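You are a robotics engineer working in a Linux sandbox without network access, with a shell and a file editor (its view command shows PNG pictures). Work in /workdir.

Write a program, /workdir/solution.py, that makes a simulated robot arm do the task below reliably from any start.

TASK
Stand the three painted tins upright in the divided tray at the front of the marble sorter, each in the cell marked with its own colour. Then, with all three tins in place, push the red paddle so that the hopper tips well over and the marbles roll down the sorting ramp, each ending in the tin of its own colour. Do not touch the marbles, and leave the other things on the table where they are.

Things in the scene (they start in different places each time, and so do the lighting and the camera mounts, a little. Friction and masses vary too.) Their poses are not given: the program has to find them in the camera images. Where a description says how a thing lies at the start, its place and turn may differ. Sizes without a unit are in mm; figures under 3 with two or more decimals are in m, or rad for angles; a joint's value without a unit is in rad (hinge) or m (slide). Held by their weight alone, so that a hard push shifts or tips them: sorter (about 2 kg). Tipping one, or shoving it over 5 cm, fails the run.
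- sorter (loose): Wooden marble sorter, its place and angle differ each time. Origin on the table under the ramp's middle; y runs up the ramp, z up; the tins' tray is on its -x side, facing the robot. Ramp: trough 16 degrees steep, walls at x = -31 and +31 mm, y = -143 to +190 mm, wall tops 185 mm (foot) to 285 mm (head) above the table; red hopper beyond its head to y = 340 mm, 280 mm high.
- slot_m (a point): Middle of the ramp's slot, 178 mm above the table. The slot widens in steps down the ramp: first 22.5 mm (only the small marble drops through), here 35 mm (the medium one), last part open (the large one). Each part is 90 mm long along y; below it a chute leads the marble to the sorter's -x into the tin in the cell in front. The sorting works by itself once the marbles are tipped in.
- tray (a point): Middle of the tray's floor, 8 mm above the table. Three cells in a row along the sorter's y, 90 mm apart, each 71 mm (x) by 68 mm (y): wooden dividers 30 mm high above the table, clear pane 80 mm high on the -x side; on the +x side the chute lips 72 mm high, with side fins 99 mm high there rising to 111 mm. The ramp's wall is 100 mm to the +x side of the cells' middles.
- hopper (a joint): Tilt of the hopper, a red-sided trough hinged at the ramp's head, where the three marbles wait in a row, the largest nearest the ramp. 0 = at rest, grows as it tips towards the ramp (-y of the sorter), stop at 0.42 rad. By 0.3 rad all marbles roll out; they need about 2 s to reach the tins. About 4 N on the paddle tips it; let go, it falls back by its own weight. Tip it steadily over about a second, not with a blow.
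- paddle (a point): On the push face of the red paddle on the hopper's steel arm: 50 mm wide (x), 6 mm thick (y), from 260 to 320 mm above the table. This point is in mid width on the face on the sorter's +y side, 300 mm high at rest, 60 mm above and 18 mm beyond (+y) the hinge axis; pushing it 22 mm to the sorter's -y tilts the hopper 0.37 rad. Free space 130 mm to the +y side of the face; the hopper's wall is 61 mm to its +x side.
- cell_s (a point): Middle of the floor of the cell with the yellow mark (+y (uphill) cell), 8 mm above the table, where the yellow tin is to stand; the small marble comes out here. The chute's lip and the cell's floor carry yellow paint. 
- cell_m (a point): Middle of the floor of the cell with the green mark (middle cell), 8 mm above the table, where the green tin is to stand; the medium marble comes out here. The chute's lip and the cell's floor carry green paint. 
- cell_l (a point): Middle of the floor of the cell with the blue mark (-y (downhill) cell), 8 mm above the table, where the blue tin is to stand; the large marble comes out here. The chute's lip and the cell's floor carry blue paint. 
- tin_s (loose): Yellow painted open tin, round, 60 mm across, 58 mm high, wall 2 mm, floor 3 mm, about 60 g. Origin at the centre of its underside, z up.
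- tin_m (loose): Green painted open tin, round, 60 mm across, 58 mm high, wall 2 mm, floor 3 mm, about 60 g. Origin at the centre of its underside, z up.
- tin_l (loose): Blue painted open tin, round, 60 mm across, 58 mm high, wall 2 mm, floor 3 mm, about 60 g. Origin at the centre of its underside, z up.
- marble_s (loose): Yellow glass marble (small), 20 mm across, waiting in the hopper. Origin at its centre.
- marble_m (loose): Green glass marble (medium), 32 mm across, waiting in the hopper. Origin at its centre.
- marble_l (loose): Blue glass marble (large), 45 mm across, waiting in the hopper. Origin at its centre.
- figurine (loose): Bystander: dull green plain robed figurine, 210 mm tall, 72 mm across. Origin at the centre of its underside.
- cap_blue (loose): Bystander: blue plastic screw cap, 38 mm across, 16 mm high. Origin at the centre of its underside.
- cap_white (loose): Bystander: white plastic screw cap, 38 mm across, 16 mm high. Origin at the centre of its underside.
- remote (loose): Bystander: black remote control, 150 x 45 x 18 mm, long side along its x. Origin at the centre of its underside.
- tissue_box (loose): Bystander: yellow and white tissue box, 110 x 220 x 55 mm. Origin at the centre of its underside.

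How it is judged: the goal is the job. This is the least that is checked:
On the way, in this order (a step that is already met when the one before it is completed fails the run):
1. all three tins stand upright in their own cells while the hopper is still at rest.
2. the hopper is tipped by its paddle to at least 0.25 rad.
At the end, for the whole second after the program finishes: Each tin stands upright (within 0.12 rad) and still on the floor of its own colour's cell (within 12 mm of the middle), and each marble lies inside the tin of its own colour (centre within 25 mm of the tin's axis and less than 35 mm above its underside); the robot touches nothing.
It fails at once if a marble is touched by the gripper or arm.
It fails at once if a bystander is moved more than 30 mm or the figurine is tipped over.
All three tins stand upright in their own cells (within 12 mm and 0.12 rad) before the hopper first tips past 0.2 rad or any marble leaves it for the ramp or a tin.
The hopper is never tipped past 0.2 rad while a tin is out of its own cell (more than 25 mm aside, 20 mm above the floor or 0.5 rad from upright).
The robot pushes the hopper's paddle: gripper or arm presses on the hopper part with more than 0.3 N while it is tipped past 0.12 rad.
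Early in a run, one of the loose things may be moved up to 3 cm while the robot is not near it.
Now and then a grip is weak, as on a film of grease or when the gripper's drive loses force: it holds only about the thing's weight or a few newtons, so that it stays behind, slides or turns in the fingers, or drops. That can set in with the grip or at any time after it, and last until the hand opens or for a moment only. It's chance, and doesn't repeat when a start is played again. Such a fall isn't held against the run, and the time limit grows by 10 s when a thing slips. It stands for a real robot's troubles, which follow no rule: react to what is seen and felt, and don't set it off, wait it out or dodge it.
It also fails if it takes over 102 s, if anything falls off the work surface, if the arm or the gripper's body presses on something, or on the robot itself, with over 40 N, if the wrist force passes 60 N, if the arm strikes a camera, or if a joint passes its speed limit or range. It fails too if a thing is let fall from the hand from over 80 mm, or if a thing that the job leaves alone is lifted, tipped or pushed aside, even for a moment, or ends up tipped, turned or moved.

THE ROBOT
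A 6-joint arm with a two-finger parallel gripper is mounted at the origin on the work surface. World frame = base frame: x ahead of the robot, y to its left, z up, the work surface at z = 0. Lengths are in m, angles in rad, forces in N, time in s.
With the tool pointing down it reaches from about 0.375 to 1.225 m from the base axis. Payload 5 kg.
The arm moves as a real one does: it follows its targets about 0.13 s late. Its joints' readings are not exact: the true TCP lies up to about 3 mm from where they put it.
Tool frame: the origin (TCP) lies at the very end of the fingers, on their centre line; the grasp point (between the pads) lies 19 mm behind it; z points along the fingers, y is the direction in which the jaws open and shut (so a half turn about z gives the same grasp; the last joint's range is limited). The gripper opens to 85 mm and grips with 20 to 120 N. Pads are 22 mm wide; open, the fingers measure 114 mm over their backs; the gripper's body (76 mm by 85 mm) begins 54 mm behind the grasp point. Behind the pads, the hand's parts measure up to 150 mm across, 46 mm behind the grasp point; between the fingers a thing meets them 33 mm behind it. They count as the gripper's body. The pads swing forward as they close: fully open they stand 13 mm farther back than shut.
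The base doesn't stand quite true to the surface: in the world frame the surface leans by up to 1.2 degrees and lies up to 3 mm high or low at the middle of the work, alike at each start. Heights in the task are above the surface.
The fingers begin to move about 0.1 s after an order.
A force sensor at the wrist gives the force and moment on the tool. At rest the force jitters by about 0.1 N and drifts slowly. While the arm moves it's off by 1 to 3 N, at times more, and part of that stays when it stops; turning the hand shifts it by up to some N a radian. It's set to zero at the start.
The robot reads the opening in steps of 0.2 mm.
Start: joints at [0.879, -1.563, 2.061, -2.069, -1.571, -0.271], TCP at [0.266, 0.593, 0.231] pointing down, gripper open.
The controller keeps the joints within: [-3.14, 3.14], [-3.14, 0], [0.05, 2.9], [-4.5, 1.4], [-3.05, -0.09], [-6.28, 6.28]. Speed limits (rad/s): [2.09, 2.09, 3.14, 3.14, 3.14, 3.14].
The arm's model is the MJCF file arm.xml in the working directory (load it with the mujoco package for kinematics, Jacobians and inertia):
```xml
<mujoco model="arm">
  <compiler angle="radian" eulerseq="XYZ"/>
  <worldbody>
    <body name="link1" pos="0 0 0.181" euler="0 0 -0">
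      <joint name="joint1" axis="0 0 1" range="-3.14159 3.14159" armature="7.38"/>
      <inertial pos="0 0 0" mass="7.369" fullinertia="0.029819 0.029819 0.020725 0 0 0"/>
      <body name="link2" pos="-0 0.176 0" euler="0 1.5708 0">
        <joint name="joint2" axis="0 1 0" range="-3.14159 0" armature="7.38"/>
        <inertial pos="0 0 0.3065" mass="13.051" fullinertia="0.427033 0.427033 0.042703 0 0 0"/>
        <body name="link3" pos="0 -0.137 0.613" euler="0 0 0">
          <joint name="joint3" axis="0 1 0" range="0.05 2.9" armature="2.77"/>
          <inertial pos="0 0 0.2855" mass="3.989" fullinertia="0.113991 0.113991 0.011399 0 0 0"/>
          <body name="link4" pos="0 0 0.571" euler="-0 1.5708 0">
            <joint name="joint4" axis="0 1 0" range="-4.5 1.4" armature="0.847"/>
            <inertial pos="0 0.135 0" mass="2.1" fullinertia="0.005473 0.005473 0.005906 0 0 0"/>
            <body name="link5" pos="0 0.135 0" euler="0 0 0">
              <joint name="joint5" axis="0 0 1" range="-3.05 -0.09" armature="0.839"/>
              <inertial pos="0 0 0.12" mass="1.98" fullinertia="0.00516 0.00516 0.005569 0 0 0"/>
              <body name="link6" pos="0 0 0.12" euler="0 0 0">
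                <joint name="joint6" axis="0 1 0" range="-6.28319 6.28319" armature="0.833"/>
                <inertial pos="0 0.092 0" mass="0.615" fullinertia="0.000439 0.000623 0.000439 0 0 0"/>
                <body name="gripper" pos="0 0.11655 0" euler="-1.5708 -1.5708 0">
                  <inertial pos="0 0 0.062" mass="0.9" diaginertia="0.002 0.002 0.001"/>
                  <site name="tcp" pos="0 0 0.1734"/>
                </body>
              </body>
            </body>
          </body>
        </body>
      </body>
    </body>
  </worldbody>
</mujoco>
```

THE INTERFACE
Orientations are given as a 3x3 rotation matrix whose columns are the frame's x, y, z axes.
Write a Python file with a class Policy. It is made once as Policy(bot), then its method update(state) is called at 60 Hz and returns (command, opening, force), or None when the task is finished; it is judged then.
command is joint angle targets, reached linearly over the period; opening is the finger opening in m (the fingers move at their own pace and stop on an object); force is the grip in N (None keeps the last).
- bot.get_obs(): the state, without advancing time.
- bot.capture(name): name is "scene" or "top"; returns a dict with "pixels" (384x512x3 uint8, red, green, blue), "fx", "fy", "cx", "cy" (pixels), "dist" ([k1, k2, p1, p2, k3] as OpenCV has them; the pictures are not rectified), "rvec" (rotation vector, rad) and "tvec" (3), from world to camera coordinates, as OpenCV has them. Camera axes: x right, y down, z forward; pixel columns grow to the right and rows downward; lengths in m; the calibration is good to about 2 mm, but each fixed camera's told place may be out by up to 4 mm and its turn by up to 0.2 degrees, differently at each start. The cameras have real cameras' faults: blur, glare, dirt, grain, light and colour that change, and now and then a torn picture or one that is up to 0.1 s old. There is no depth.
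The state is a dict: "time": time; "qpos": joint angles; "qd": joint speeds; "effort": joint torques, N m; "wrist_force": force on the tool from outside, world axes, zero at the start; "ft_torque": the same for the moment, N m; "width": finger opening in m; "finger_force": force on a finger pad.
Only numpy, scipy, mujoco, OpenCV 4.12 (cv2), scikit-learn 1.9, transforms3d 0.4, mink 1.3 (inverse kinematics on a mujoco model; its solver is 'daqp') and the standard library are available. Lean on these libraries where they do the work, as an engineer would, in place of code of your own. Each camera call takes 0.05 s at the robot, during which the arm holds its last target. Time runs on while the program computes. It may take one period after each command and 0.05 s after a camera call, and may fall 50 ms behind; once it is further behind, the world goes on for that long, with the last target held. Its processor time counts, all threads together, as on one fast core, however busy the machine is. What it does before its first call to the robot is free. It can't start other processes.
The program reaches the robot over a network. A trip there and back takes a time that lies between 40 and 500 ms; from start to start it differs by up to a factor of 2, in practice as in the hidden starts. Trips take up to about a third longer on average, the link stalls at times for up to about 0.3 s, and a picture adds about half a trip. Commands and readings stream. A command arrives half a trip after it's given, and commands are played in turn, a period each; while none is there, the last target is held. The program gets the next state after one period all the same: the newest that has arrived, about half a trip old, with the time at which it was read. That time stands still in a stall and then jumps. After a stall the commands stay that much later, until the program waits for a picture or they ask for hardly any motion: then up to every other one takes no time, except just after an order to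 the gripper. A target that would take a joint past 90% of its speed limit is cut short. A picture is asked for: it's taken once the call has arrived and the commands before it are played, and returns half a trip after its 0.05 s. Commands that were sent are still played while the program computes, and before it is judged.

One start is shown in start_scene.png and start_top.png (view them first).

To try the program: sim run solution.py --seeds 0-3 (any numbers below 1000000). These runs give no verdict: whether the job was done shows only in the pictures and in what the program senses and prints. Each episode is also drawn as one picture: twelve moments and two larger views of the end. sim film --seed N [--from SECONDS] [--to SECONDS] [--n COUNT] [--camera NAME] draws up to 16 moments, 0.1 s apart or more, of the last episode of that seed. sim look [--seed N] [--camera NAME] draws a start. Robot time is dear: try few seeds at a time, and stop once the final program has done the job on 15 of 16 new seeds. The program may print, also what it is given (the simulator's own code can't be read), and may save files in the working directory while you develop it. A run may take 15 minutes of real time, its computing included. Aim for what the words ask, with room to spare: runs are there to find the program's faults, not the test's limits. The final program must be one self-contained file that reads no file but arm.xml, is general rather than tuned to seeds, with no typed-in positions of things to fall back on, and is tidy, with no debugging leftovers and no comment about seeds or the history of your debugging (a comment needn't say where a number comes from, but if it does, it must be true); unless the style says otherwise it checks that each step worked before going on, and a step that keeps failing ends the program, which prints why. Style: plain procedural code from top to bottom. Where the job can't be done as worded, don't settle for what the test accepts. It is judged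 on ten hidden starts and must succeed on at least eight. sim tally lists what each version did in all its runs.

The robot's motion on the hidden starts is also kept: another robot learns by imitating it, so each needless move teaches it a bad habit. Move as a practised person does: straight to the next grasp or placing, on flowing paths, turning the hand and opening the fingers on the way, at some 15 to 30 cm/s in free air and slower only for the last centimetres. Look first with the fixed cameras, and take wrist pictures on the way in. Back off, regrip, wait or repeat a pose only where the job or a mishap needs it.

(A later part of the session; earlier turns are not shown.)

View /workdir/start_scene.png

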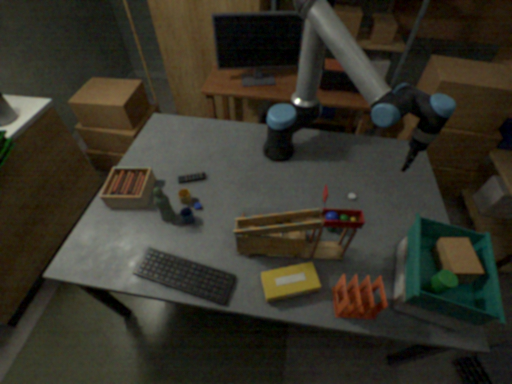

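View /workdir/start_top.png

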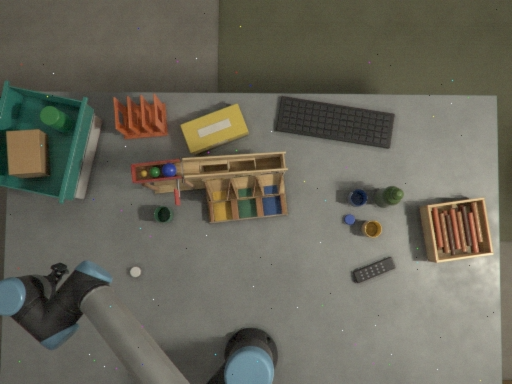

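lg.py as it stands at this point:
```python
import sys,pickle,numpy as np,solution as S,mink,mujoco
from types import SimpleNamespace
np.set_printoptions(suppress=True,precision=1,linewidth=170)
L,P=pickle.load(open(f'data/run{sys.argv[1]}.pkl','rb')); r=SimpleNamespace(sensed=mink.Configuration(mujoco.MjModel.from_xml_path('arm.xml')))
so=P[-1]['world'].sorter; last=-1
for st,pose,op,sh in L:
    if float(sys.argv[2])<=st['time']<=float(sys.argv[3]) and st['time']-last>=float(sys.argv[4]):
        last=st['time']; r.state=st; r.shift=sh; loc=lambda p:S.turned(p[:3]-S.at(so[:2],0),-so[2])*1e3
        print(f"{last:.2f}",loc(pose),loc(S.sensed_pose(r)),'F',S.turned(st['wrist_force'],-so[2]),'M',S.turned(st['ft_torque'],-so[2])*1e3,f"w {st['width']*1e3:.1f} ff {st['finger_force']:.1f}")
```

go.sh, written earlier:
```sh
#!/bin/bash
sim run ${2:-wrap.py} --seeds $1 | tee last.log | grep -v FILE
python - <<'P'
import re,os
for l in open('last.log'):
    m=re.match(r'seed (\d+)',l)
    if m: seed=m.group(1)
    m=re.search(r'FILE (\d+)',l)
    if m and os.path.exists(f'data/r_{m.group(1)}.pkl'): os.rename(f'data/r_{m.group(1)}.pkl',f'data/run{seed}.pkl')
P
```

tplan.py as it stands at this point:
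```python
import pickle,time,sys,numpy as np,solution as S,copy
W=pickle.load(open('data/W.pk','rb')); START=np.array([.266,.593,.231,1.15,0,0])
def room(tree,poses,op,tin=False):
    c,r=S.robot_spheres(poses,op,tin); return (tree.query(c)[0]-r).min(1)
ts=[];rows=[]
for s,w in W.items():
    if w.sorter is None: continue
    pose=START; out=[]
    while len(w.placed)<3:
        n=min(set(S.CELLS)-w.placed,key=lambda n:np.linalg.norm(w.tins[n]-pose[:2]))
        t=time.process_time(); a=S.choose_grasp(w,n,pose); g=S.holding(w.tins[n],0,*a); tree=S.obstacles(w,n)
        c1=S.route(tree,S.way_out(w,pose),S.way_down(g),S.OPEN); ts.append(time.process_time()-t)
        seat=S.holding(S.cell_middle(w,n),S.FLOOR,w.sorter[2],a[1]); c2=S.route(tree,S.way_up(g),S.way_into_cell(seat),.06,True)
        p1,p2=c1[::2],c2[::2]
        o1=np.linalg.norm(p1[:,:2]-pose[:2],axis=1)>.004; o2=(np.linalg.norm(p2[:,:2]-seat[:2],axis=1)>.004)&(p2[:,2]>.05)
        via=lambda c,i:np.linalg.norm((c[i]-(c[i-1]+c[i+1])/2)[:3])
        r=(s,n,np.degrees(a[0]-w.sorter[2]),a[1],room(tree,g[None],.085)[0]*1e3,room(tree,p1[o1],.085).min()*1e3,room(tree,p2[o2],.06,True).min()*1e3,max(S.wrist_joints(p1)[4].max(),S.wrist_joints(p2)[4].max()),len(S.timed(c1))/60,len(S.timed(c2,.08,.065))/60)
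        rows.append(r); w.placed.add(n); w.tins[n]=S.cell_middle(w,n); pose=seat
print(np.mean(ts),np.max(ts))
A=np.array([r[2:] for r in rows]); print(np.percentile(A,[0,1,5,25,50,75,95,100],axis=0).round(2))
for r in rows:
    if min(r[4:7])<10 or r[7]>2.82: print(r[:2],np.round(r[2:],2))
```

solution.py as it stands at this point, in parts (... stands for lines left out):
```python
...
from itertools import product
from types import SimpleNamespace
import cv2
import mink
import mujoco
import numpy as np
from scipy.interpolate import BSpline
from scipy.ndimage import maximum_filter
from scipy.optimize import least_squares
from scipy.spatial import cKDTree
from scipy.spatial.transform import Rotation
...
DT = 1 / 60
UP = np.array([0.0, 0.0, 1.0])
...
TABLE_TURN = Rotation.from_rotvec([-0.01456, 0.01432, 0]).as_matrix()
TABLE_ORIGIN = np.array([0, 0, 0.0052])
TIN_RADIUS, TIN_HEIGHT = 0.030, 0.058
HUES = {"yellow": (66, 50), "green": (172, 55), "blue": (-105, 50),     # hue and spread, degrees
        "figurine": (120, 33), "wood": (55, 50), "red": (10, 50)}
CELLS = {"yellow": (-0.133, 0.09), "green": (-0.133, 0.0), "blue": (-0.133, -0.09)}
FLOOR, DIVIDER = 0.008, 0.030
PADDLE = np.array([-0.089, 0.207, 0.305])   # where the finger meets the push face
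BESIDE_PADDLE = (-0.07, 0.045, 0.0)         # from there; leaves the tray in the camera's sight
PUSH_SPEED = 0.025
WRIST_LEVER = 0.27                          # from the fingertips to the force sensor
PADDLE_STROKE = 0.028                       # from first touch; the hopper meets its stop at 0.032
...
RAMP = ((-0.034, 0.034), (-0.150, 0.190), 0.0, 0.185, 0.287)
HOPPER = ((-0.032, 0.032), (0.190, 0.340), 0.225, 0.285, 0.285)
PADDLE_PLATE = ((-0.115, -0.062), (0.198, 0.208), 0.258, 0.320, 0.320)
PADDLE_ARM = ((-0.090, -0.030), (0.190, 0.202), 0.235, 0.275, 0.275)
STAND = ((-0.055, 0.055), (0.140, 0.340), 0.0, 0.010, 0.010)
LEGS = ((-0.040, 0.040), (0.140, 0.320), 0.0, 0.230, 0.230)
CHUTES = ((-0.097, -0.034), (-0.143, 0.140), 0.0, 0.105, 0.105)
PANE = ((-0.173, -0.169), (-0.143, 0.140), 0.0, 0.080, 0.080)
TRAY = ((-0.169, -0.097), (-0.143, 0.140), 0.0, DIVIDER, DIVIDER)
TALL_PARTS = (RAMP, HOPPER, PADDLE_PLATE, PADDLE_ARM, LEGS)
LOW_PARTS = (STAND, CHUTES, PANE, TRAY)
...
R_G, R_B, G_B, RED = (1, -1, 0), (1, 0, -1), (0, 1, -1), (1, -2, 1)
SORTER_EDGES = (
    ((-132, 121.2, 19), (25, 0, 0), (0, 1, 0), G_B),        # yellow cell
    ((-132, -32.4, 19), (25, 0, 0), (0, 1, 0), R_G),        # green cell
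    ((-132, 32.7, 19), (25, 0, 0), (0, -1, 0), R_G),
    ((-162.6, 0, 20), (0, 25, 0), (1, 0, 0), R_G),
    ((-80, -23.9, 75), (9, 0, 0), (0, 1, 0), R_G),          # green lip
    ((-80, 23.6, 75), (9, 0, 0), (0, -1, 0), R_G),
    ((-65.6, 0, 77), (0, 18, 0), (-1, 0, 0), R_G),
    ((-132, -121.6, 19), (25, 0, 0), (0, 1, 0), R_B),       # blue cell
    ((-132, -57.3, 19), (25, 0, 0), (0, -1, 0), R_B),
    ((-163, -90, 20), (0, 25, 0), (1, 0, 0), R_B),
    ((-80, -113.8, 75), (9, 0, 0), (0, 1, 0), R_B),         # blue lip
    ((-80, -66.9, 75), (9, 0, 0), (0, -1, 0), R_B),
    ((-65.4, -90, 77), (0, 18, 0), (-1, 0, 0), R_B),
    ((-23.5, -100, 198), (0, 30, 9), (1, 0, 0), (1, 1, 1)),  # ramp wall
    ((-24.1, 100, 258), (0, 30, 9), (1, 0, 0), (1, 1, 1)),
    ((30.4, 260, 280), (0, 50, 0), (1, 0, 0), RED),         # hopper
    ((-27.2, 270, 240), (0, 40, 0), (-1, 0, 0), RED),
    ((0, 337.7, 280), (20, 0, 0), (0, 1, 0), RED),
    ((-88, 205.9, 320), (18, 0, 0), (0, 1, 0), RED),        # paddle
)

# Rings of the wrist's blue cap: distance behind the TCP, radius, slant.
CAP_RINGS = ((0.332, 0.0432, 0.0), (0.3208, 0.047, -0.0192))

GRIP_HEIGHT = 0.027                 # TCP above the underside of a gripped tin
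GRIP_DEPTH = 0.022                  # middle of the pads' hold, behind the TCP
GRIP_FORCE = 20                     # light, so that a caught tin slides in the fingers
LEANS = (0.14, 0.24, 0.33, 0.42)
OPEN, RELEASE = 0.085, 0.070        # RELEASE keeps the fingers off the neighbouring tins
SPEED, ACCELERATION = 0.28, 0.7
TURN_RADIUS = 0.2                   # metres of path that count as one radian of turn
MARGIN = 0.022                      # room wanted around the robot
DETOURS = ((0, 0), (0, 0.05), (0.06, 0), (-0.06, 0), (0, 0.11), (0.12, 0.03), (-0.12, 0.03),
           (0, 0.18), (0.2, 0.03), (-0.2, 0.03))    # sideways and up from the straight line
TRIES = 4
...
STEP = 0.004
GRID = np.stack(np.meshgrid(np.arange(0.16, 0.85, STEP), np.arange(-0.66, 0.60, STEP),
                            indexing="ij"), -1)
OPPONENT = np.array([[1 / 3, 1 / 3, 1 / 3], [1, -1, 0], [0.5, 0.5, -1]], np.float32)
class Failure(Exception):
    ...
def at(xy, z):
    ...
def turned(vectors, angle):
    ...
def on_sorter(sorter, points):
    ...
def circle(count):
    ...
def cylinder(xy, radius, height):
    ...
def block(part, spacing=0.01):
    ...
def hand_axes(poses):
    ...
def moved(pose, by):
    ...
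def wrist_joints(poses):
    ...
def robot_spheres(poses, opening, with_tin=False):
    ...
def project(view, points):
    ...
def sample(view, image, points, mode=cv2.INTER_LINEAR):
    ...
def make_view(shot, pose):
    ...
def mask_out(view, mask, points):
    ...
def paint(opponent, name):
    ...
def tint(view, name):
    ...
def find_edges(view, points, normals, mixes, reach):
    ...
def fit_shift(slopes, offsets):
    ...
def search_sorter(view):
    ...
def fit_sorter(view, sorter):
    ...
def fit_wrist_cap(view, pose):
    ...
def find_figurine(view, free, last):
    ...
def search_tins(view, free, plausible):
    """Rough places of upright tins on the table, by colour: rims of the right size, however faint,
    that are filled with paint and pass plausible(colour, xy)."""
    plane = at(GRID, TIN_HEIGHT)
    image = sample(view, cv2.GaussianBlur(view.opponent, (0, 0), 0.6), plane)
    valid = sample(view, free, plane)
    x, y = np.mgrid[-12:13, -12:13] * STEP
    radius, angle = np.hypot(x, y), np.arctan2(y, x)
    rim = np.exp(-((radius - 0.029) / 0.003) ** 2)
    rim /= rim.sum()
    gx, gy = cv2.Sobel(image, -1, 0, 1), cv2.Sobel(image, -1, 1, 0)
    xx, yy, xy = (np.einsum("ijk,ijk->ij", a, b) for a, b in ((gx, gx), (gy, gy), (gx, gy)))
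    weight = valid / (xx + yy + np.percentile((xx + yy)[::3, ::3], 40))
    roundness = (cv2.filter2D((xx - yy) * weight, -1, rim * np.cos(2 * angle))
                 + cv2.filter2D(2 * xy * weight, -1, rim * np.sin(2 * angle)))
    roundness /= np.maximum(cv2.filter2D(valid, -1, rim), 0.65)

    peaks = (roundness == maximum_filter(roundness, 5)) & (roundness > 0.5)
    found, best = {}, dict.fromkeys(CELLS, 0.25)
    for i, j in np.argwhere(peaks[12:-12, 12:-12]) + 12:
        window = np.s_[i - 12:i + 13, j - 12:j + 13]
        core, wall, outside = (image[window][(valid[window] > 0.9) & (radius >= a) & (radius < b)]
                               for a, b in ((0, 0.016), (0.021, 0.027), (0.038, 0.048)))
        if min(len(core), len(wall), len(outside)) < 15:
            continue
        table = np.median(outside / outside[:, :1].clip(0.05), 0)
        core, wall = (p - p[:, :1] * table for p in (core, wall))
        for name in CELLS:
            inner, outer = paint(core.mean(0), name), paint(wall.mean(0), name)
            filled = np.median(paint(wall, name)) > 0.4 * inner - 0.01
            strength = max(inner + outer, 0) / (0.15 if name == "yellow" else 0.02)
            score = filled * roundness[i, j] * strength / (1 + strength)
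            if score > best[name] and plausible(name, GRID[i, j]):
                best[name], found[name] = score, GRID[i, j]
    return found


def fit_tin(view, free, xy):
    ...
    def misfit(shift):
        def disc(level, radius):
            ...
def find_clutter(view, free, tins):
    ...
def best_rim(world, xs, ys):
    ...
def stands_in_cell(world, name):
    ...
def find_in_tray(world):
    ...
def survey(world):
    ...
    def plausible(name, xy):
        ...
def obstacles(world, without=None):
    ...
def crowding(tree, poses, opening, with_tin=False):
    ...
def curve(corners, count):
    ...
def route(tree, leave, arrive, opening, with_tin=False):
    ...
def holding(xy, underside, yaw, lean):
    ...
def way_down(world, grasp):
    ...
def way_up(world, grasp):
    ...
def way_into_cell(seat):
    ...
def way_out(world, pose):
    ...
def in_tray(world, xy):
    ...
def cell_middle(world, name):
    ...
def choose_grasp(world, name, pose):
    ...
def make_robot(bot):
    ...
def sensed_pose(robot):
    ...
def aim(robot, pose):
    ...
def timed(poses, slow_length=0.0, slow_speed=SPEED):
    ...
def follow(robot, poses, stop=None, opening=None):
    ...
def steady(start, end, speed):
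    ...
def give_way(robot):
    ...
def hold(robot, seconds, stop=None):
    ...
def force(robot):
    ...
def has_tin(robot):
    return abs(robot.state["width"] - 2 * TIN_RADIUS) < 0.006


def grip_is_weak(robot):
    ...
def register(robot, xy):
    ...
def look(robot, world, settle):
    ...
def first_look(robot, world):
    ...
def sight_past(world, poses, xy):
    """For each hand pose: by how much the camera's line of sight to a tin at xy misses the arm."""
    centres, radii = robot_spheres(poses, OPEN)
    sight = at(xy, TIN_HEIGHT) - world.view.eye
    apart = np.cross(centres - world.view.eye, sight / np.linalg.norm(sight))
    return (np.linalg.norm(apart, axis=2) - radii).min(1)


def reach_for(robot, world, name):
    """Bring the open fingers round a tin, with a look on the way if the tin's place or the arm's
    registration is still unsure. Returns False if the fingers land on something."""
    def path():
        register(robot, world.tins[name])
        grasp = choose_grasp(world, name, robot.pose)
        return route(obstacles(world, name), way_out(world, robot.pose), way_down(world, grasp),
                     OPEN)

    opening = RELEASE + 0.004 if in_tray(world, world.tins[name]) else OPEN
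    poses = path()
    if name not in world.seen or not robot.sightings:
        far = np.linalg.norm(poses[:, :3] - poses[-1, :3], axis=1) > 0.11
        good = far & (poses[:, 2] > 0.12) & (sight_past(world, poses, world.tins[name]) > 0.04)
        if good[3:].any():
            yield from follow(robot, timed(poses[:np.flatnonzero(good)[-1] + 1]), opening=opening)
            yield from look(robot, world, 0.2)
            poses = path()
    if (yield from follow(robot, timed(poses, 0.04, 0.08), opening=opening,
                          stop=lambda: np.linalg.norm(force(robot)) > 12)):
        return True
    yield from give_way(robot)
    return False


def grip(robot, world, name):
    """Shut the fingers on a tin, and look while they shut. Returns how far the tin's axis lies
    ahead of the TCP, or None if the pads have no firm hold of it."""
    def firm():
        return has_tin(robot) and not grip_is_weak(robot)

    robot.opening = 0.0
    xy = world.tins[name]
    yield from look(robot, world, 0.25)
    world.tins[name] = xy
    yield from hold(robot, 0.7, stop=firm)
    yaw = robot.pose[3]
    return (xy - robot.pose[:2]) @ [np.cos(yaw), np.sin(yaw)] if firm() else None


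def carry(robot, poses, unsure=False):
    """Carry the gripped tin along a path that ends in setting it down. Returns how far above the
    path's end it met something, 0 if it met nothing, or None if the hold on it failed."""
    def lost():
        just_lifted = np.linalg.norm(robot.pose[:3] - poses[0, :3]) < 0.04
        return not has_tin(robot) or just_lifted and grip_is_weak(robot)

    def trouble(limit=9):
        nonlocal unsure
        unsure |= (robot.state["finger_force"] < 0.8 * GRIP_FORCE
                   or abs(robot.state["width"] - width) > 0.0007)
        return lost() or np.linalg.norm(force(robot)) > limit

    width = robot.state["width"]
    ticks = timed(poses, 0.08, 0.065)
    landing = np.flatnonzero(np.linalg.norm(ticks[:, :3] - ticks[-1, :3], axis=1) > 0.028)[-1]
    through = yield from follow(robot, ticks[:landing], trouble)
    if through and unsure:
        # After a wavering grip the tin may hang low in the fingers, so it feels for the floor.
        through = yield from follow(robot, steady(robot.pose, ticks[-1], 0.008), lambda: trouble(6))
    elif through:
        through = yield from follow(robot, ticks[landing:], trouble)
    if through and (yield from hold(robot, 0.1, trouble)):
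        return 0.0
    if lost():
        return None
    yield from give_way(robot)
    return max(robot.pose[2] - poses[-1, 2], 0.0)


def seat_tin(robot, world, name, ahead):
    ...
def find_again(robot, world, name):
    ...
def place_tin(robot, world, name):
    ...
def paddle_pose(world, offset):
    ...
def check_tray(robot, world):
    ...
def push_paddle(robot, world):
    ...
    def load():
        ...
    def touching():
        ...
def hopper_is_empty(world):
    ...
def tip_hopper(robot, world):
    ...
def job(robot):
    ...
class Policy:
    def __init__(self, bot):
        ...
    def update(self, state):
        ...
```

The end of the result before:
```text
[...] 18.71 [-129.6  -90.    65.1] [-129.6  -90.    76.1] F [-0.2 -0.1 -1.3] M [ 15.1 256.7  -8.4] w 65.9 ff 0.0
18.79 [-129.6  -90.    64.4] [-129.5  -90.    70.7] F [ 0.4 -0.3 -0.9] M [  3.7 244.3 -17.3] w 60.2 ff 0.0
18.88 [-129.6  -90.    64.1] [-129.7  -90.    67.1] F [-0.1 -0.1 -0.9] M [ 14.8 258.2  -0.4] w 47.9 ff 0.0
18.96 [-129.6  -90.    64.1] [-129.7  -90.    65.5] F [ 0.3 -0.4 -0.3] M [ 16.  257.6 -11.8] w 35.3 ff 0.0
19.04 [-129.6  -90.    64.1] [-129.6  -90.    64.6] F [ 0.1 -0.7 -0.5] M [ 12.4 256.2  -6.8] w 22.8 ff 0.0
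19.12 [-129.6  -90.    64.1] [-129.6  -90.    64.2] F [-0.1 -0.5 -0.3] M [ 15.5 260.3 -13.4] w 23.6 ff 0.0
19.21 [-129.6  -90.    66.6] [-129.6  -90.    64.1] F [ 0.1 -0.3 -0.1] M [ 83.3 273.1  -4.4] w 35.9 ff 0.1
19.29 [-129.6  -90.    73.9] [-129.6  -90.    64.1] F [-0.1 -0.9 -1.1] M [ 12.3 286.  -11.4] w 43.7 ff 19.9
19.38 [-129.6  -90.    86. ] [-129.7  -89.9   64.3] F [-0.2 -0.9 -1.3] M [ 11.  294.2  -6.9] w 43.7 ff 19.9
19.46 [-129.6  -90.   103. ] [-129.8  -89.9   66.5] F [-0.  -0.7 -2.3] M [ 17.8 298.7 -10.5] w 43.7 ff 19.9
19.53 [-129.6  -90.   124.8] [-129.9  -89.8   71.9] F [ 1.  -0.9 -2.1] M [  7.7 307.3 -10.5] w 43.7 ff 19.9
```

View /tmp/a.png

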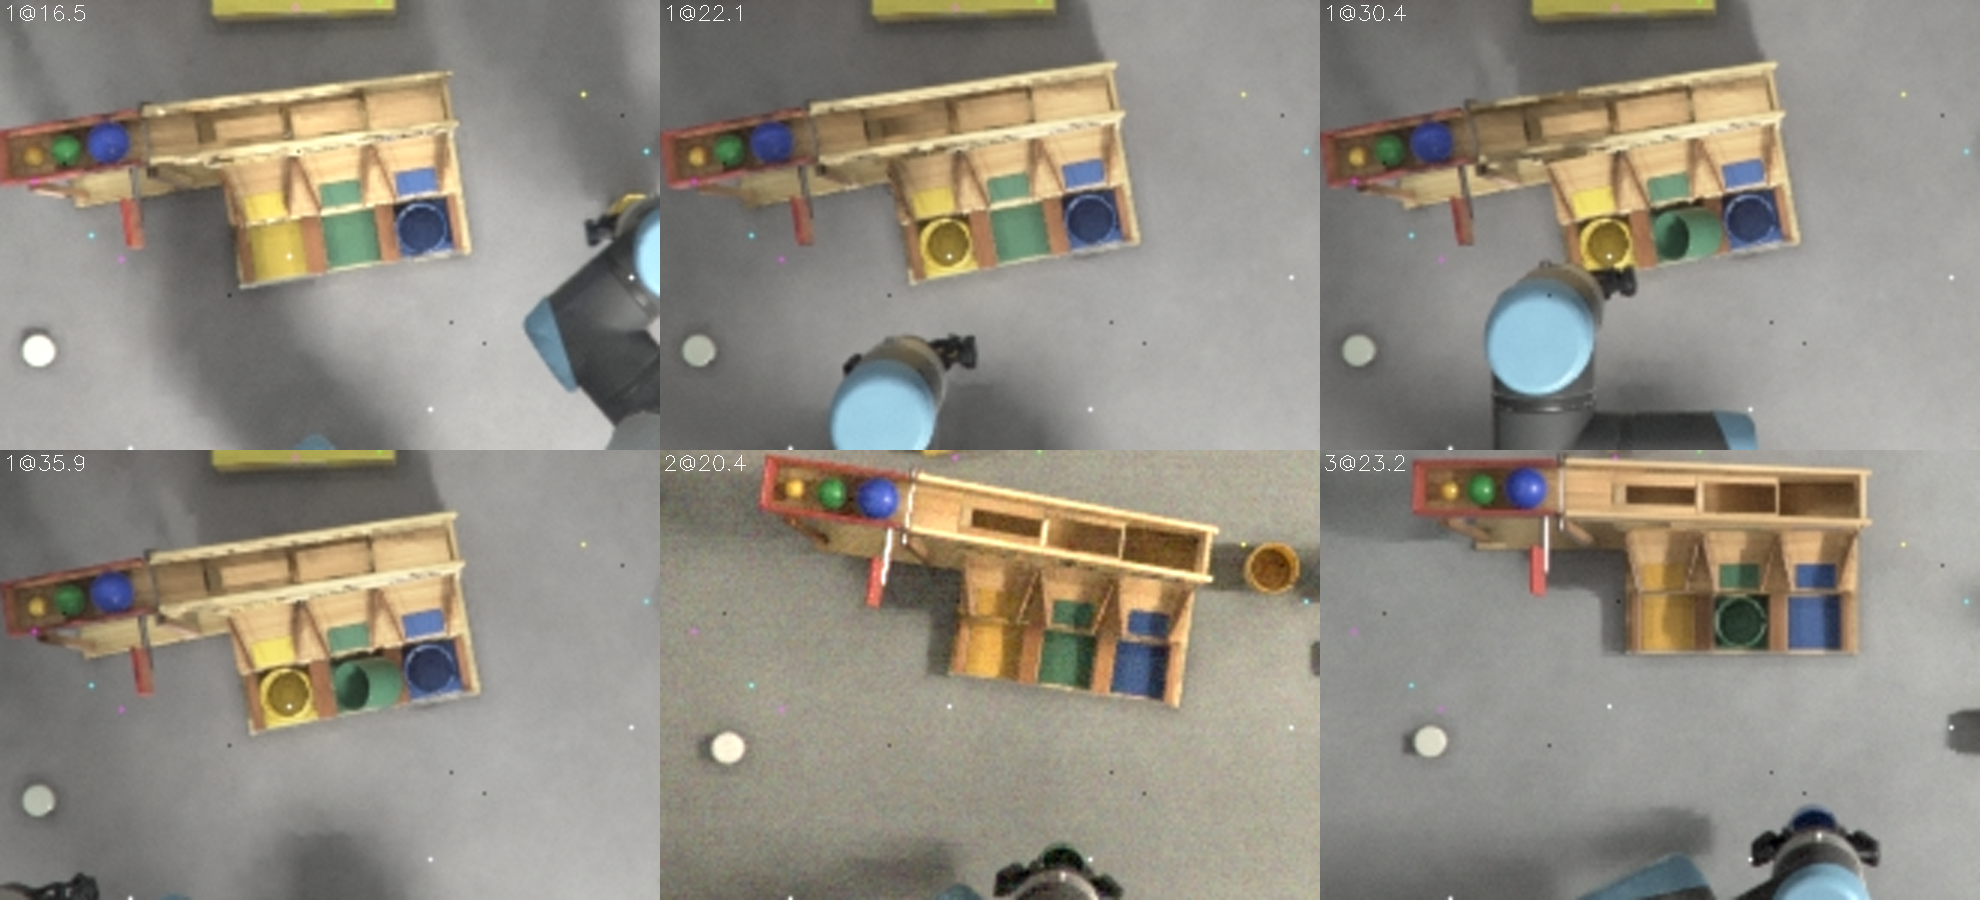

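```bash
cd /workdir; python - <<'E'
s=open('solution.py').read()
s=s.replace("GRIP_FORCE = 20 ","SQUEEZE = 0.052                     # wide enough that the fingers cannot enter a tin they lose\nGRIP_FORCE = 20 ")
s=s.replace("    robot.opening = 0.0\n    xy = world","    robot.opening = SQUEEZE\n    xy = world")
s=s.replace('return abs(robot.state["width"] - 2 * TIN_RADIUS) < 0.006','return abs(robot.state["width"] - 2 * TIN_RADIUS) < 0.0035')
s=s.replace('''    if lost():
        return None
    yield from give_way(robot)
''','''    if lost():
        robot.opening = RELEASE
        if robot.pose[2] < sensed_pose(robot)[2]:
            yield from give_way(robot)
        return None
    yield from give_way(robot)
''')
s=s.replace('''        table = np.median(outside / outside[:, :1].clip(0.05), 0)
''','''        dark = core[:, 0].mean() < np.median(outside[:, 0])
        table = np.median(outside / outside[:, :1].clip(0.05), 0)
''').replace("filled = np.median(paint(wall, name)) > 0.4 * inner - 0.01","filled = (np.median(paint(wall, name)) > 0.4 * inner - 0.01\n                      and (dark or name == \"yellow\"))")
open('solution.py','w').write(s)
s=open('drop.py').read()
s=s.replace("else 0.\n","else S.SQUEEZE\n").replace("k<18","k<12").replace(",4:'edge'","").replace("p[2]>.085","p[2]>.085 and np.linalg.norm(p[:2]-poses[0,:2])>.04")
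open('drop.py','w').write(s)
E
export OMP_NUM_THREADS=1; python tp.py | cut -c1-120; python -c "
import pickle,numpy as np
a,b=[pickle.load(open(f'data/{n}.pk','rb')) for n in ('W0','W')]
print([(s,n) for s in a for n in a[s].tins if n not in b[s].tins or np.linalg.norm(a[s].tins[n]-b[s].tins[n])>.002])"; python -c "import numpy;numpy.set_printoptions(suppress=True,linewidth=150);exec(open('tplan.py').read().replace('S.holding(w.tins[n],0,*a)','a').replace('a=S.choose_grasp(w,n,pose); g=a','g=S.choose_grasp(w,n,pose); a=g[3:5]').replace('way_down(g','way_down(w,g').replace('way_up(g','way_up(w,g'))"; ./go.sh 3-5 drop.py | grep -v -e reach_for -e ' grip ' | cut -c1-150
```

```text
34 [ 5.96807404e-01 -1.02206526e-04  4.18589817e-02] [ 0.496 -0.464] {'blue': array([0.3  , 0.313]), 'green': array([ 0.
103 [ 0.61075725 -0.08222749  0.14364743] [ 0.664 -0.524] {'green': array([0.443, 0.252]), 'yellow': array([ 0.557, -0.4
0.13142944678500013
[]
0.031106555720000054 0.13665721099999928
[[-75.     0.14  14.56  12.56   6.18   2.47   1.82   2.63]
 [-45.     0.14  17.93  16.59  13.95   2.5    1.85   2.68]
 [-15.     0.14  19.49  19.14  16.58   2.55   1.97   2.8 ]
 [  0.     0.14  26.9   24.5   18.33   2.61   2.15   3.12]
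 [  0.     0.14  55.76  37.22  19.16   2.66   2.42   3.37]
 [  0.     0.14 103.5   41.66  20.2    2.7    2.67   3.65]
 [ 45.     0.14 174.49 162.22  21.43   2.75   3.13   4.02]
 [105.     0.42 254.01 245.54  26.36   2.84   3.62   4.8 ]]
(154, 'blue') [ 0.    0.33 22.66 22.32 18.24  2.83  2.42  3.5 ]
(154, 'yellow') [ 0.    0.14 58.07 24.48 18.46  2.83  2.27  4.02]
(164, 'blue') [ 0.    0.14 28.17 12.56  6.18  2.66  2.83  3.25]
(196, 'green') [-15.     0.33  17.15  16.59  13.95   2.84   2.5    3.18]
(196, 'blue') [45.    0.14 27.23 27.46 21.87  2.84  2.27  2.95]
seed 3: ran (34.95 s, 0.23 s of it while the program computed)
  peaks (forces smoothed over 0.04 s; joint_speed as a share of its limit): {'wrist_N': 5.61, 'joint_speed': 0.32}
  printed:
    t=0.2 cap None dS None {'yellow': [0.411, -0.329], 'blue': [0.506, -0.214], 'green': [0.511, 0.282]} in 
    t=2.4 cap [-0.7 -2.7] dS [ 0.  -0.  -0.2] {'yellow': [0.0, 0.0], 'blue': [-0.0, 0.0], 'green': [0.1, -0.0]} in 
    t=4.4 cap [-0.3 -2.9] dS [-0.  -0.1  0.1] {'yellow': [-20.1, 0.7], 'blue': [-0.0, 0.0]} in 
    DROP table 5.1 [0.482, 0.254, 0.105]
      5.4 carry [] -> None w 64.6 ff 0.0 ang [0.02, 0.14]
    The green tin slipped.
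    t=6.9 cap [-0.1 -2.4] dS [ 0.  0. -0.] {'yellow': [-0.0, -0.0], 'blue': [0.0, -0.0], 'green': [0.456, 0.236]} in 
    t=9.0 cap [-0.2 -3. ] dS [-0.  -0.   0.3] {'yellow': [0.0, -0.0], 'blue': [0.0, -0.0]} in 
      12.1 carry [] -> 0.0 w 58.3 ff 21.8 ang [0.02, 0.14]
    t=12.5 cap [ 0.8 -1.7] dS [ 0.1  0.  -0.1] {'yellow': [-0.0, 0.0], 'blue': [-0.0, -0.0]} in 
    t=15.4 cap [ 0.5 -1.5] dS [ 0.1  0.  -0.3] {'yellow': [-0.1, -0.0]} in g
    DROP cell 17.1 [0.517, -0.077, 0.09]
      17.5 carry [] -> None w 65.9 ff 0.0 ang [0.02, 0.14]
    The blue tin slipped.
    t=19.6 cap [ 0.6 -0.8] dS [ 0.  -0.   0.1] {'yellow': [0.1, 0.0]} in g
    t=22.1 cap [ 1.3 -2.1] dS [ 0.  -0.   0.1] {} in gb
      26.0 carry [] -> 0.0 w 60.4 ff 21.8 ang [0.02, 0.14]
    t=26.4 cap [ 0.4 -2.4] dS [-0.   0.1  0. ] {} in gb
    t=28.5 cap [-0.5 -2.4] dS [-0.   0.  -0.1] {} in ygb
      31.6 push_paddle [] -> True w -0.0 ff 0.7 ang [0.02, 0.14]
    t=33.6 cap [ 0.2 -2. ] dS [-0.   0.  -0.4] {} in ygb
    Done: the hopper has been tipped and is empty.
seed 4: ran (35.85 s, 0.05 s of it while the program computed)
  peaks (forces smoothed over 0.04 s; joint_speed as a share of its limit): {'wrist_N': 7.61, 'joint_speed': 0.47}
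  printed:
    t=0.2 cap None dS None {'green': [0.332, -0.292], 'blue': [0.332, 0.361], 'yellow': [0.479, -0.188]} in 
    t=1.8 cap [-1.9 -1.3] dS [ 0.  -0.1  0.1] {'green': [-0.0, 0.0], 'blue': [-0.0, -0.0], 'yellow': [-0.0, 0.0]} in 
    t=3.8 cap [-2.1 -1.8] dS [0.  0.  0.2] {'green': [-0.0, -0.0], 'yellow': [0.0, -0.0]} in 
    DROP table 4.4 [0.324, 0.318, 0.101]
      4.8 carry [] -> None w 65.0 ff 0.0 ang [0.02, 0.14]
    The blue tin slipped.
    t=6.4 cap [-1.7  0. ] dS [-0.  -0.1 -0.2] {'green': [-0.0, 0.0], 'yellow': [-9.0, 16.0], 'blue': [0.343, 0.29]} in 
    t=8.4 cap [-2.8 -1.3] dS [ 0.  -0.1 -0.1] {'green': [0.0, 0.0], 'yellow': [0.0, 0.0]} in 
      11.8 carry [] -> 0.0 w 58.9 ff 21.7 ang [0.02, 0.14]
    t=12.1 cap [-3.   0.5] dS [-0.1  0.1 -0.2] {'green': [-0.0, -0.0], 'yellow': [0.0, -0.0]} in 
    t=14.8 cap [-2.7  1. ] dS [0.  0.  0.1] {'green': [-0.1, -0.1]} in b
    DROP cell 17.4 [0.425, 0.202, 0.089]
      17.6 carry [] -> None w 65.9 ff 0.0 ang [0.02, 0.14]
    The yellow tin slipped.
    t=19.6 cap [-2.2 -0.8] dS [0.  0.1 0.1] {'green': [-0.0, 0.0]} in b
    t=23.1 cap [-2.3  1.6] dS [-0.  0.  0.] {} in yb
      26.8 carry [] -> 0.0 w 60.2 ff 21.9 ang [0.02, 0.14]
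    t=27.1 cap [-2.7  0.4] dS [-0.1  0.2 -0.4] {} in yb
    t=29.4 cap [-2.  -1.5] dS [0. 0. 0.] {} in ygb
      32.6 push_paddle [] -> True w -0.0 ff 0.7 ang [0.02, 0.14]
    t=34.5 cap [-1.4 -1.2] dS [-0.1  0.2 -0.5] {} in ygb
    Done: the hopper has been tipped and is empty.
seed 5: ran (41.04 s, 0.29 s of it while the program computed)
  peaks (forces smoothed over 0.04 s; joint_speed as a share of its limit): {'wrist_N': 9.31, 'joint_speed': 0.38}
  printed:
    t=0.2 cap None dS None {'blue': [0.351, -0.255], 'green': [0.406, 0.339], 'yellow': [0.576, -0.357]} in 
    t=2.1 cap [-1.5  0.1] dS [0.  0.  0.1] {'blue': [0.0, 0.0], 'green': [0.0, -0.0], 'yellow': [-0.0, 0.0]} in 
    t=4.2 cap [-0.8  0.8] dS [ 0.   0.  -0.1] {'blue': [0.0, 0.0], 'yellow': [-0.0, 0.0]} in 
    t=6.8 cap [-0.6  0.4] dS [-0. -0.  0.] {'blue': [-0.0, 0.0], 'yellow': [-0.0, -0.0], 'green': [0.429, 0.339]} in 
    t=8.9 cap [-0.5  0.6] dS [-0.  -0.  -0.2] {'blue': [-0.0, -0.0], 'yellow': [-0.0, 0.0]} in 
    DROP table 9.5 [0.428, 0.296, 0.105]
      9.8 carry [] -> None w 63.6 ff 0.0 ang [-0.07, 0.14]
    The green tin slipped.
    t=11.4 cap [-0.9  0.5] dS [-0.  -0.   0.1] {'blue': [-0.0, 0.0], 'yellow': [-0.0, 0.0], 'green': [0.427, 0.274]} in 
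    t=13.5 cap [-1.   0.6] dS [ 0.  -0.  -0.1] {'blue': [0.0, 0.0], 'yellow': [-0.0, -0.0]} in 
      16.6 carry [] -> 0.0 w 58.3 ff 21.7 ang [-0.07, 0.14]
    t=17.0 cap [-1.3  1.5] dS [0.  0.  0.2] {'blue': [0.0, -0.0], 'yellow': [-0.0, 0.0]} in 
    t=20.2 cap [-1.7  2.3] dS [-0.   0.1 -0.3] {'yellow': [0.0, -0.0]} in g
    DROP cell 22.3 [0.446, -0.043, 0.089]
      22.6 carry [] -> None w 65.9 ff 0.0 ang [-0.07, 0.14]
    The blue tin slipped.
    t=24.7 cap [-0.7  2.3] dS [-0.   0.1 -0.3] {'yellow': [0.0, 0.0]} in g
    t=27.7 cap [-3.   1.8] dS [-0.   0.1 -0.1] {} in gb
      32.0 carry [] -> 0.0 w 59.9 ff 21.8 ang [-0.07, 0.14]
    t=32.4 cap [-1.8  1.3] dS [-0.   0.  -0.2] {} in gb
    t=34.4 cap [-1.5 -0.3] dS [0.  0.1 0.1] {} in ygb
      37.7 push_paddle [] -> True w -0.0 ff 0.7 ang [-0.07, 0.14]
    t=39.6 cap [-0.7  0.4] dS [-0.1 -0.2 -0.4] {} in ygb
    Done: the hopper has been tipped and is empty.
seed 3 drawn, picture: /workdir/pics/film_53_3.png
seed 4 drawn, picture: /workdir/pics/film_53_4.png
seed 5 drawn, picture: /workdir/pics/film_53_5.png
3 run
```

```bash
cd /workdir; python lg.py 5 1.9 5 .1; sim film --seed 5 --from 1.8 --to 4.8 --n 16 --camera top
```

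```text
1.91 [-245.6  345.3  160.3] [-246.5  346.6  160.8] F [ 1.3 -0.5  0.2] M [-92.8 119.3 -22.1] w 84.9 ff 0.0
2.15 [-245.4  345.1  160.2] [-245.7  345.5  160.4] F [ 0.6 -0.2 -0.1] M [-56.  145.2 -17.7] w 84.9 ff 0.0
2.25 [-243.2  341.7  158.7] [-245.7  345.5  160.4] F [ 0.6 -0.1 -0.3] M [-51.9 147.6 -14.8] w 84.9 ff 0.0
2.36 [-237.   332.   154.6] [-245.5  345.2  160.3] F [-0.   0.   0.2] M [-13.2 165.8  -2.3] w 84.9 ff 0.0
2.47 [-228.6  319.1  149.1] [-243.5  342.3  159.1] F [-0.3 -0.   0.6] M [ 59.3 204.2  -9.4] w 84.9 ff 0.0
2.57 [-219.3  304.8  143. ] [-239.2  335.6  156.2] F [ 1.8 -0.6  0.4] M [ 41.4 207.4  -9.2] w 84.9 ff 0.0
2.67 [-212.5  295.   135.4] [-232.1  324.8  151.6] F [1.6 0.7 1.7] M [ 32.1 182.1 -22.5] w 84.9 ff 0.0
2.77 [-206.8  289.4  118.7] [-223.8  312.   146. ] F [ 1.9 -1.5 -0.2] M [-66.4 152.4 -35.4] w 84.9 ff 0.0
2.88 [-202.3  288.2   91.6] [-215.1  299.2  138.1] F [ 1.1 -1.3  0.6] M [-70.9 158.9 -35.2] w 84.9 ff 0.0
3.00 [-199.7  288.2   72.6] [-207.8  291.6  121.3] F [ 1.8 -2.8  1.8] M [-77.8 142.3 -37.6] w 84.9 ff 0.0
3.10 [-198.4  288.2   63.3] [-203.6  289.1  100.3] F [ 0.6 -0.6  0.3] M [-19.1 193.8 -29.8] w 84.9 ff 0.0
3.20 [-197.2  288.2   55.4] [-201.   288.4   81.6] F [ 2.3 -1.2  0.9] M [ -3.7 187.2 -36.1] w 84.9 ff 0.0
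3.32 [-195.9  288.2   46.1] [-199.   288.2   67.3] F [ 0.3 -1.3  1.3] M [  2.2 218.9 -27.5] w 84.9 ff 0.0
3.42 [-194.8  288.2   38.2] [-197.7  288.2   58.5] F [-0.4 -0.6 -0.3] M [ 24.1 197.2 -25.4] w 84.9 ff 0.0
3.52 [-193.7  288.2   30.4] [-196.5  288.2   50.5] F [ 1.   0.1 -0.2] M [ 10.2 208.1 -29.8] w 84.9 ff 0.0
3.63 [-193.2  288.2   27. ] [-195.   288.3   41.4] F [-3.1 -2.4 19.5] M [-1618.    149.5  -241.4] w 84.9 ff 10.6
3.78 [-193.2  288.2   27. ] [-193.8  288.2   30.5] F [ 1.2 -0.8 -0.9] M [ -9.6 219.  -16.7] w 84.9 ff 0.0
3.88 [-192.9  288.6   27. ] [-193.1  288.6   27.7] F [ 1.  -0.5 -0.3] M [ 18.5 221.3 -17.4] w 81.5 ff 0.0
4.17 [-192.9  288.6   27. ] [-192.5  288.8   27.3] F [ 0.5 -1.3  6.8] M [-230.8   21.5  -58.9] w 53.6 ff 18.8
4.28 [-192.9  288.6   27. ] [-192.5  288.8   27.4] F [ 0.5 -1.2  6.5] M [-256.3   19.8  -65.4] w 53.6 ff 18.8
4.39 [-192.9  288.6   27. ] [-192.5  288.8   27.4] F [ 0.5 -1.3  6.7] M [-262.3   23.   -68.3] w 53.6 ff 18.8
4.51 [-192.9  288.6   27. ] [-192.5  288.8   27.3] F [ 0.4 -1.3  6.5] M [-261.5   14.4  -63.9] w 53.6 ff 18.8
4.62 [-192.9  288.6   27. ] [-192.5  288.8   27.3] F [ 0.7 -1.2  6.5] M [-269.6   13.6  -63.8] w 53.6 ff 18.8
4.74 [-192.9  288.6   27. ] [-192.5  288.8   27.4] F [ 0.8 -1.3  6.6] M [-257.    15.6  -66. ] w 53.6 ff 18.8
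4.84 [-192.9  288.6   27. ] [-192.5  288.8   27.4] F [ 0.5 -1.3  6.7] M [-261.1   14.8  -63.3] w 53.6 ff 18.8
4.96 [-192.9  288.6   27. ] [-192.5  288.8   27.3] F [ 0.6 -1.4  6.5] M [-258.6   20.9  -68.5] w 53.6 ff 18.8
picture: /workdir/pics/part_2_5.png
```

View /workdir/pics/part_2_5.png

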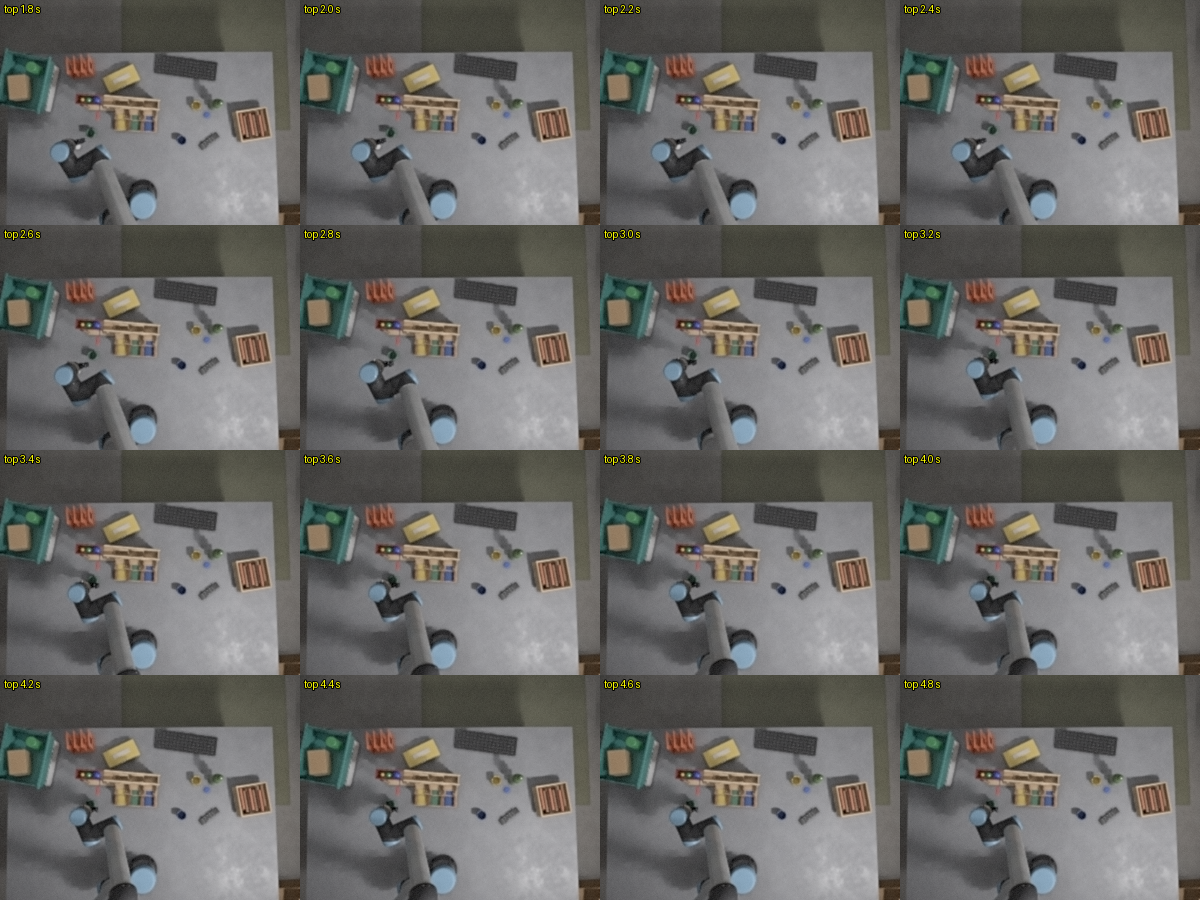

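```bash
cd /workdir; python - <<'E'
s=open('solution.py').read()
a=s.index('def reach_for'); b=s.index('def grip(robot')
s=s[:a]+'''def viewpoint(world, name, grasp):
    """The pose nearest to a grasp, just above the rim's height, that leaves the tin in sight."""
    stops = np.array([moved(grasp, turned((-back, side, 0.045), grasp[3]))
                      for back in np.arange(0, 0.13, 0.01) for side in np.arange(-0.06, 0.07, 0.02)])
    costs = (np.linalg.norm(stops - grasp, axis=1) + 0.5 * crowding(obstacles(world, name), stops, OPEN)
             + 3 * np.maximum(0.034 - sight_past(world, stops, world.tins[name]), 0))
    return stops[costs.argmin()]


def reach_for(robot, world, name):
    """Bring the open fingers round a tin, with a look on the way in if the tin's place or the
    arm's registration is still unsure. Returns False if the fingers land on something."""
    opening = RELEASE + 0.004 if in_tray(world, world.tins[name]) else OPEN
    register(robot, world.tins[name])
    grasp = choose_grasp(world, name, robot.pose)
    poses = None
    if name not in world.seen or not robot.sightings:
        stop = viewpoint(world, name, grasp)
        path = route(obstacles(world), way_out(world, robot.pose), [stop], OPEN)
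        yield from follow(robot, timed(path), opening=opening)
        yield from look(robot, world, 0.2)
        grasp = choose_grasp(world, name, robot.pose)
        if np.abs(grasp[3:] - stop[3:]).max() < 0.3:
            back = -hand_axes(grasp)[:, 2]
            poses = curve([robot.pose, moved(grasp, 0.045 * back), moved(grasp, 0.025 * back),
                           grasp], 200)
    if poses is None:
        poses = route(obstacles(world, name), way_out(world, robot.pose), way_down(world, grasp),
                      OPEN)
    if (yield from follow(robot, timed(poses, 0.035, 0.08), opening=opening,
                          stop=lambda: np.linalg.norm(force(robot)) > 12)):
        return True
    yield from give_way(robot)
    return False


'''+s[b:]
open('solution.py','w').write(s)
E
cat > tv.py <<'E'
import pickle,numpy as np,solution as S,tp
np.set_printoptions(suppress=True,linewidth=150)
def room(tree,poses,op): c,r=S.robot_spheres(poses,op); return (tree.query(c)[0]-r).min()*1e3
R=[]
for s,w in pickle.load(open('data/W.pk','rb')).items():
    w.view=S.make_view(tp.shot(s),tp.START); n=min(w.tins,key=lambda n:np.linalg.norm(w.tins[n]-tp.START[:2]))
    g=S.choose_grasp(w,n,tp.START); st=S.viewpoint(w,n,g); p=S.route(S.obstacles(w),[tp.START],[st],S.OPEN); b=-S.hand_axes(g)[:,2]
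    q=S.curve([st,S.moved(g,.045*b),S.moved(g,.025*b),g],50); g2=S.choose_grasp(w,n,st)
    # masked detection from the viewpoint
    v=S.make_view(tp.shot(s),st); w.view=v; old=w.tins[n].copy(); S.survey(w)
    R.append([np.linalg.norm(st[:3]-S.at(old,0))*1e3,*S.turned(st[:3]-g[:3],-g[3])[:2]*1e3,S.sight_past(w,st[None],old)[0]*1e3,room(S.obstacles(w),p,S.OPEN),room(S.obstacles(w,n),q,S.OPEN),max(S.wrist_joints(p)[4].max(),S.wrist_joints(q)[4].max()),abs(g2-g)[3:].max(),n in w.seen,np.linalg.norm(w.tins[n]-old)*2e3])
print(np.percentile(R,[0,2,25,50,75,98,100],axis=0).round(2))
E
OMP_NUM_THREADS=1 python tv.py
```

```text
[[ 78.4  -70.    -0.    32.56  23.06  14.37   2.35   0.     1.     0.  ]
 [ 83.8  -60.2   -0.    32.77  23.76  16.54   2.39   0.     1.     0.01]
 [ 88.24 -60.     0.    34.12  27.74  34.72   2.54   0.     1.     0.04]
 [ 91.79 -60.    20.    35.2   33.97  72.31   2.62   0.     1.     0.09]
 [ 93.94 -50.    20.    36.36  39.74 138.04   2.68   0.     1.     0.18]
 [ 98.34 -50.    40.    38.43  42.7  225.25   2.75   0.     1.     0.53]
 [100.13 -40.    40.    40.92  48.57 254.04   2.78   0.     1.     1.68]]
```

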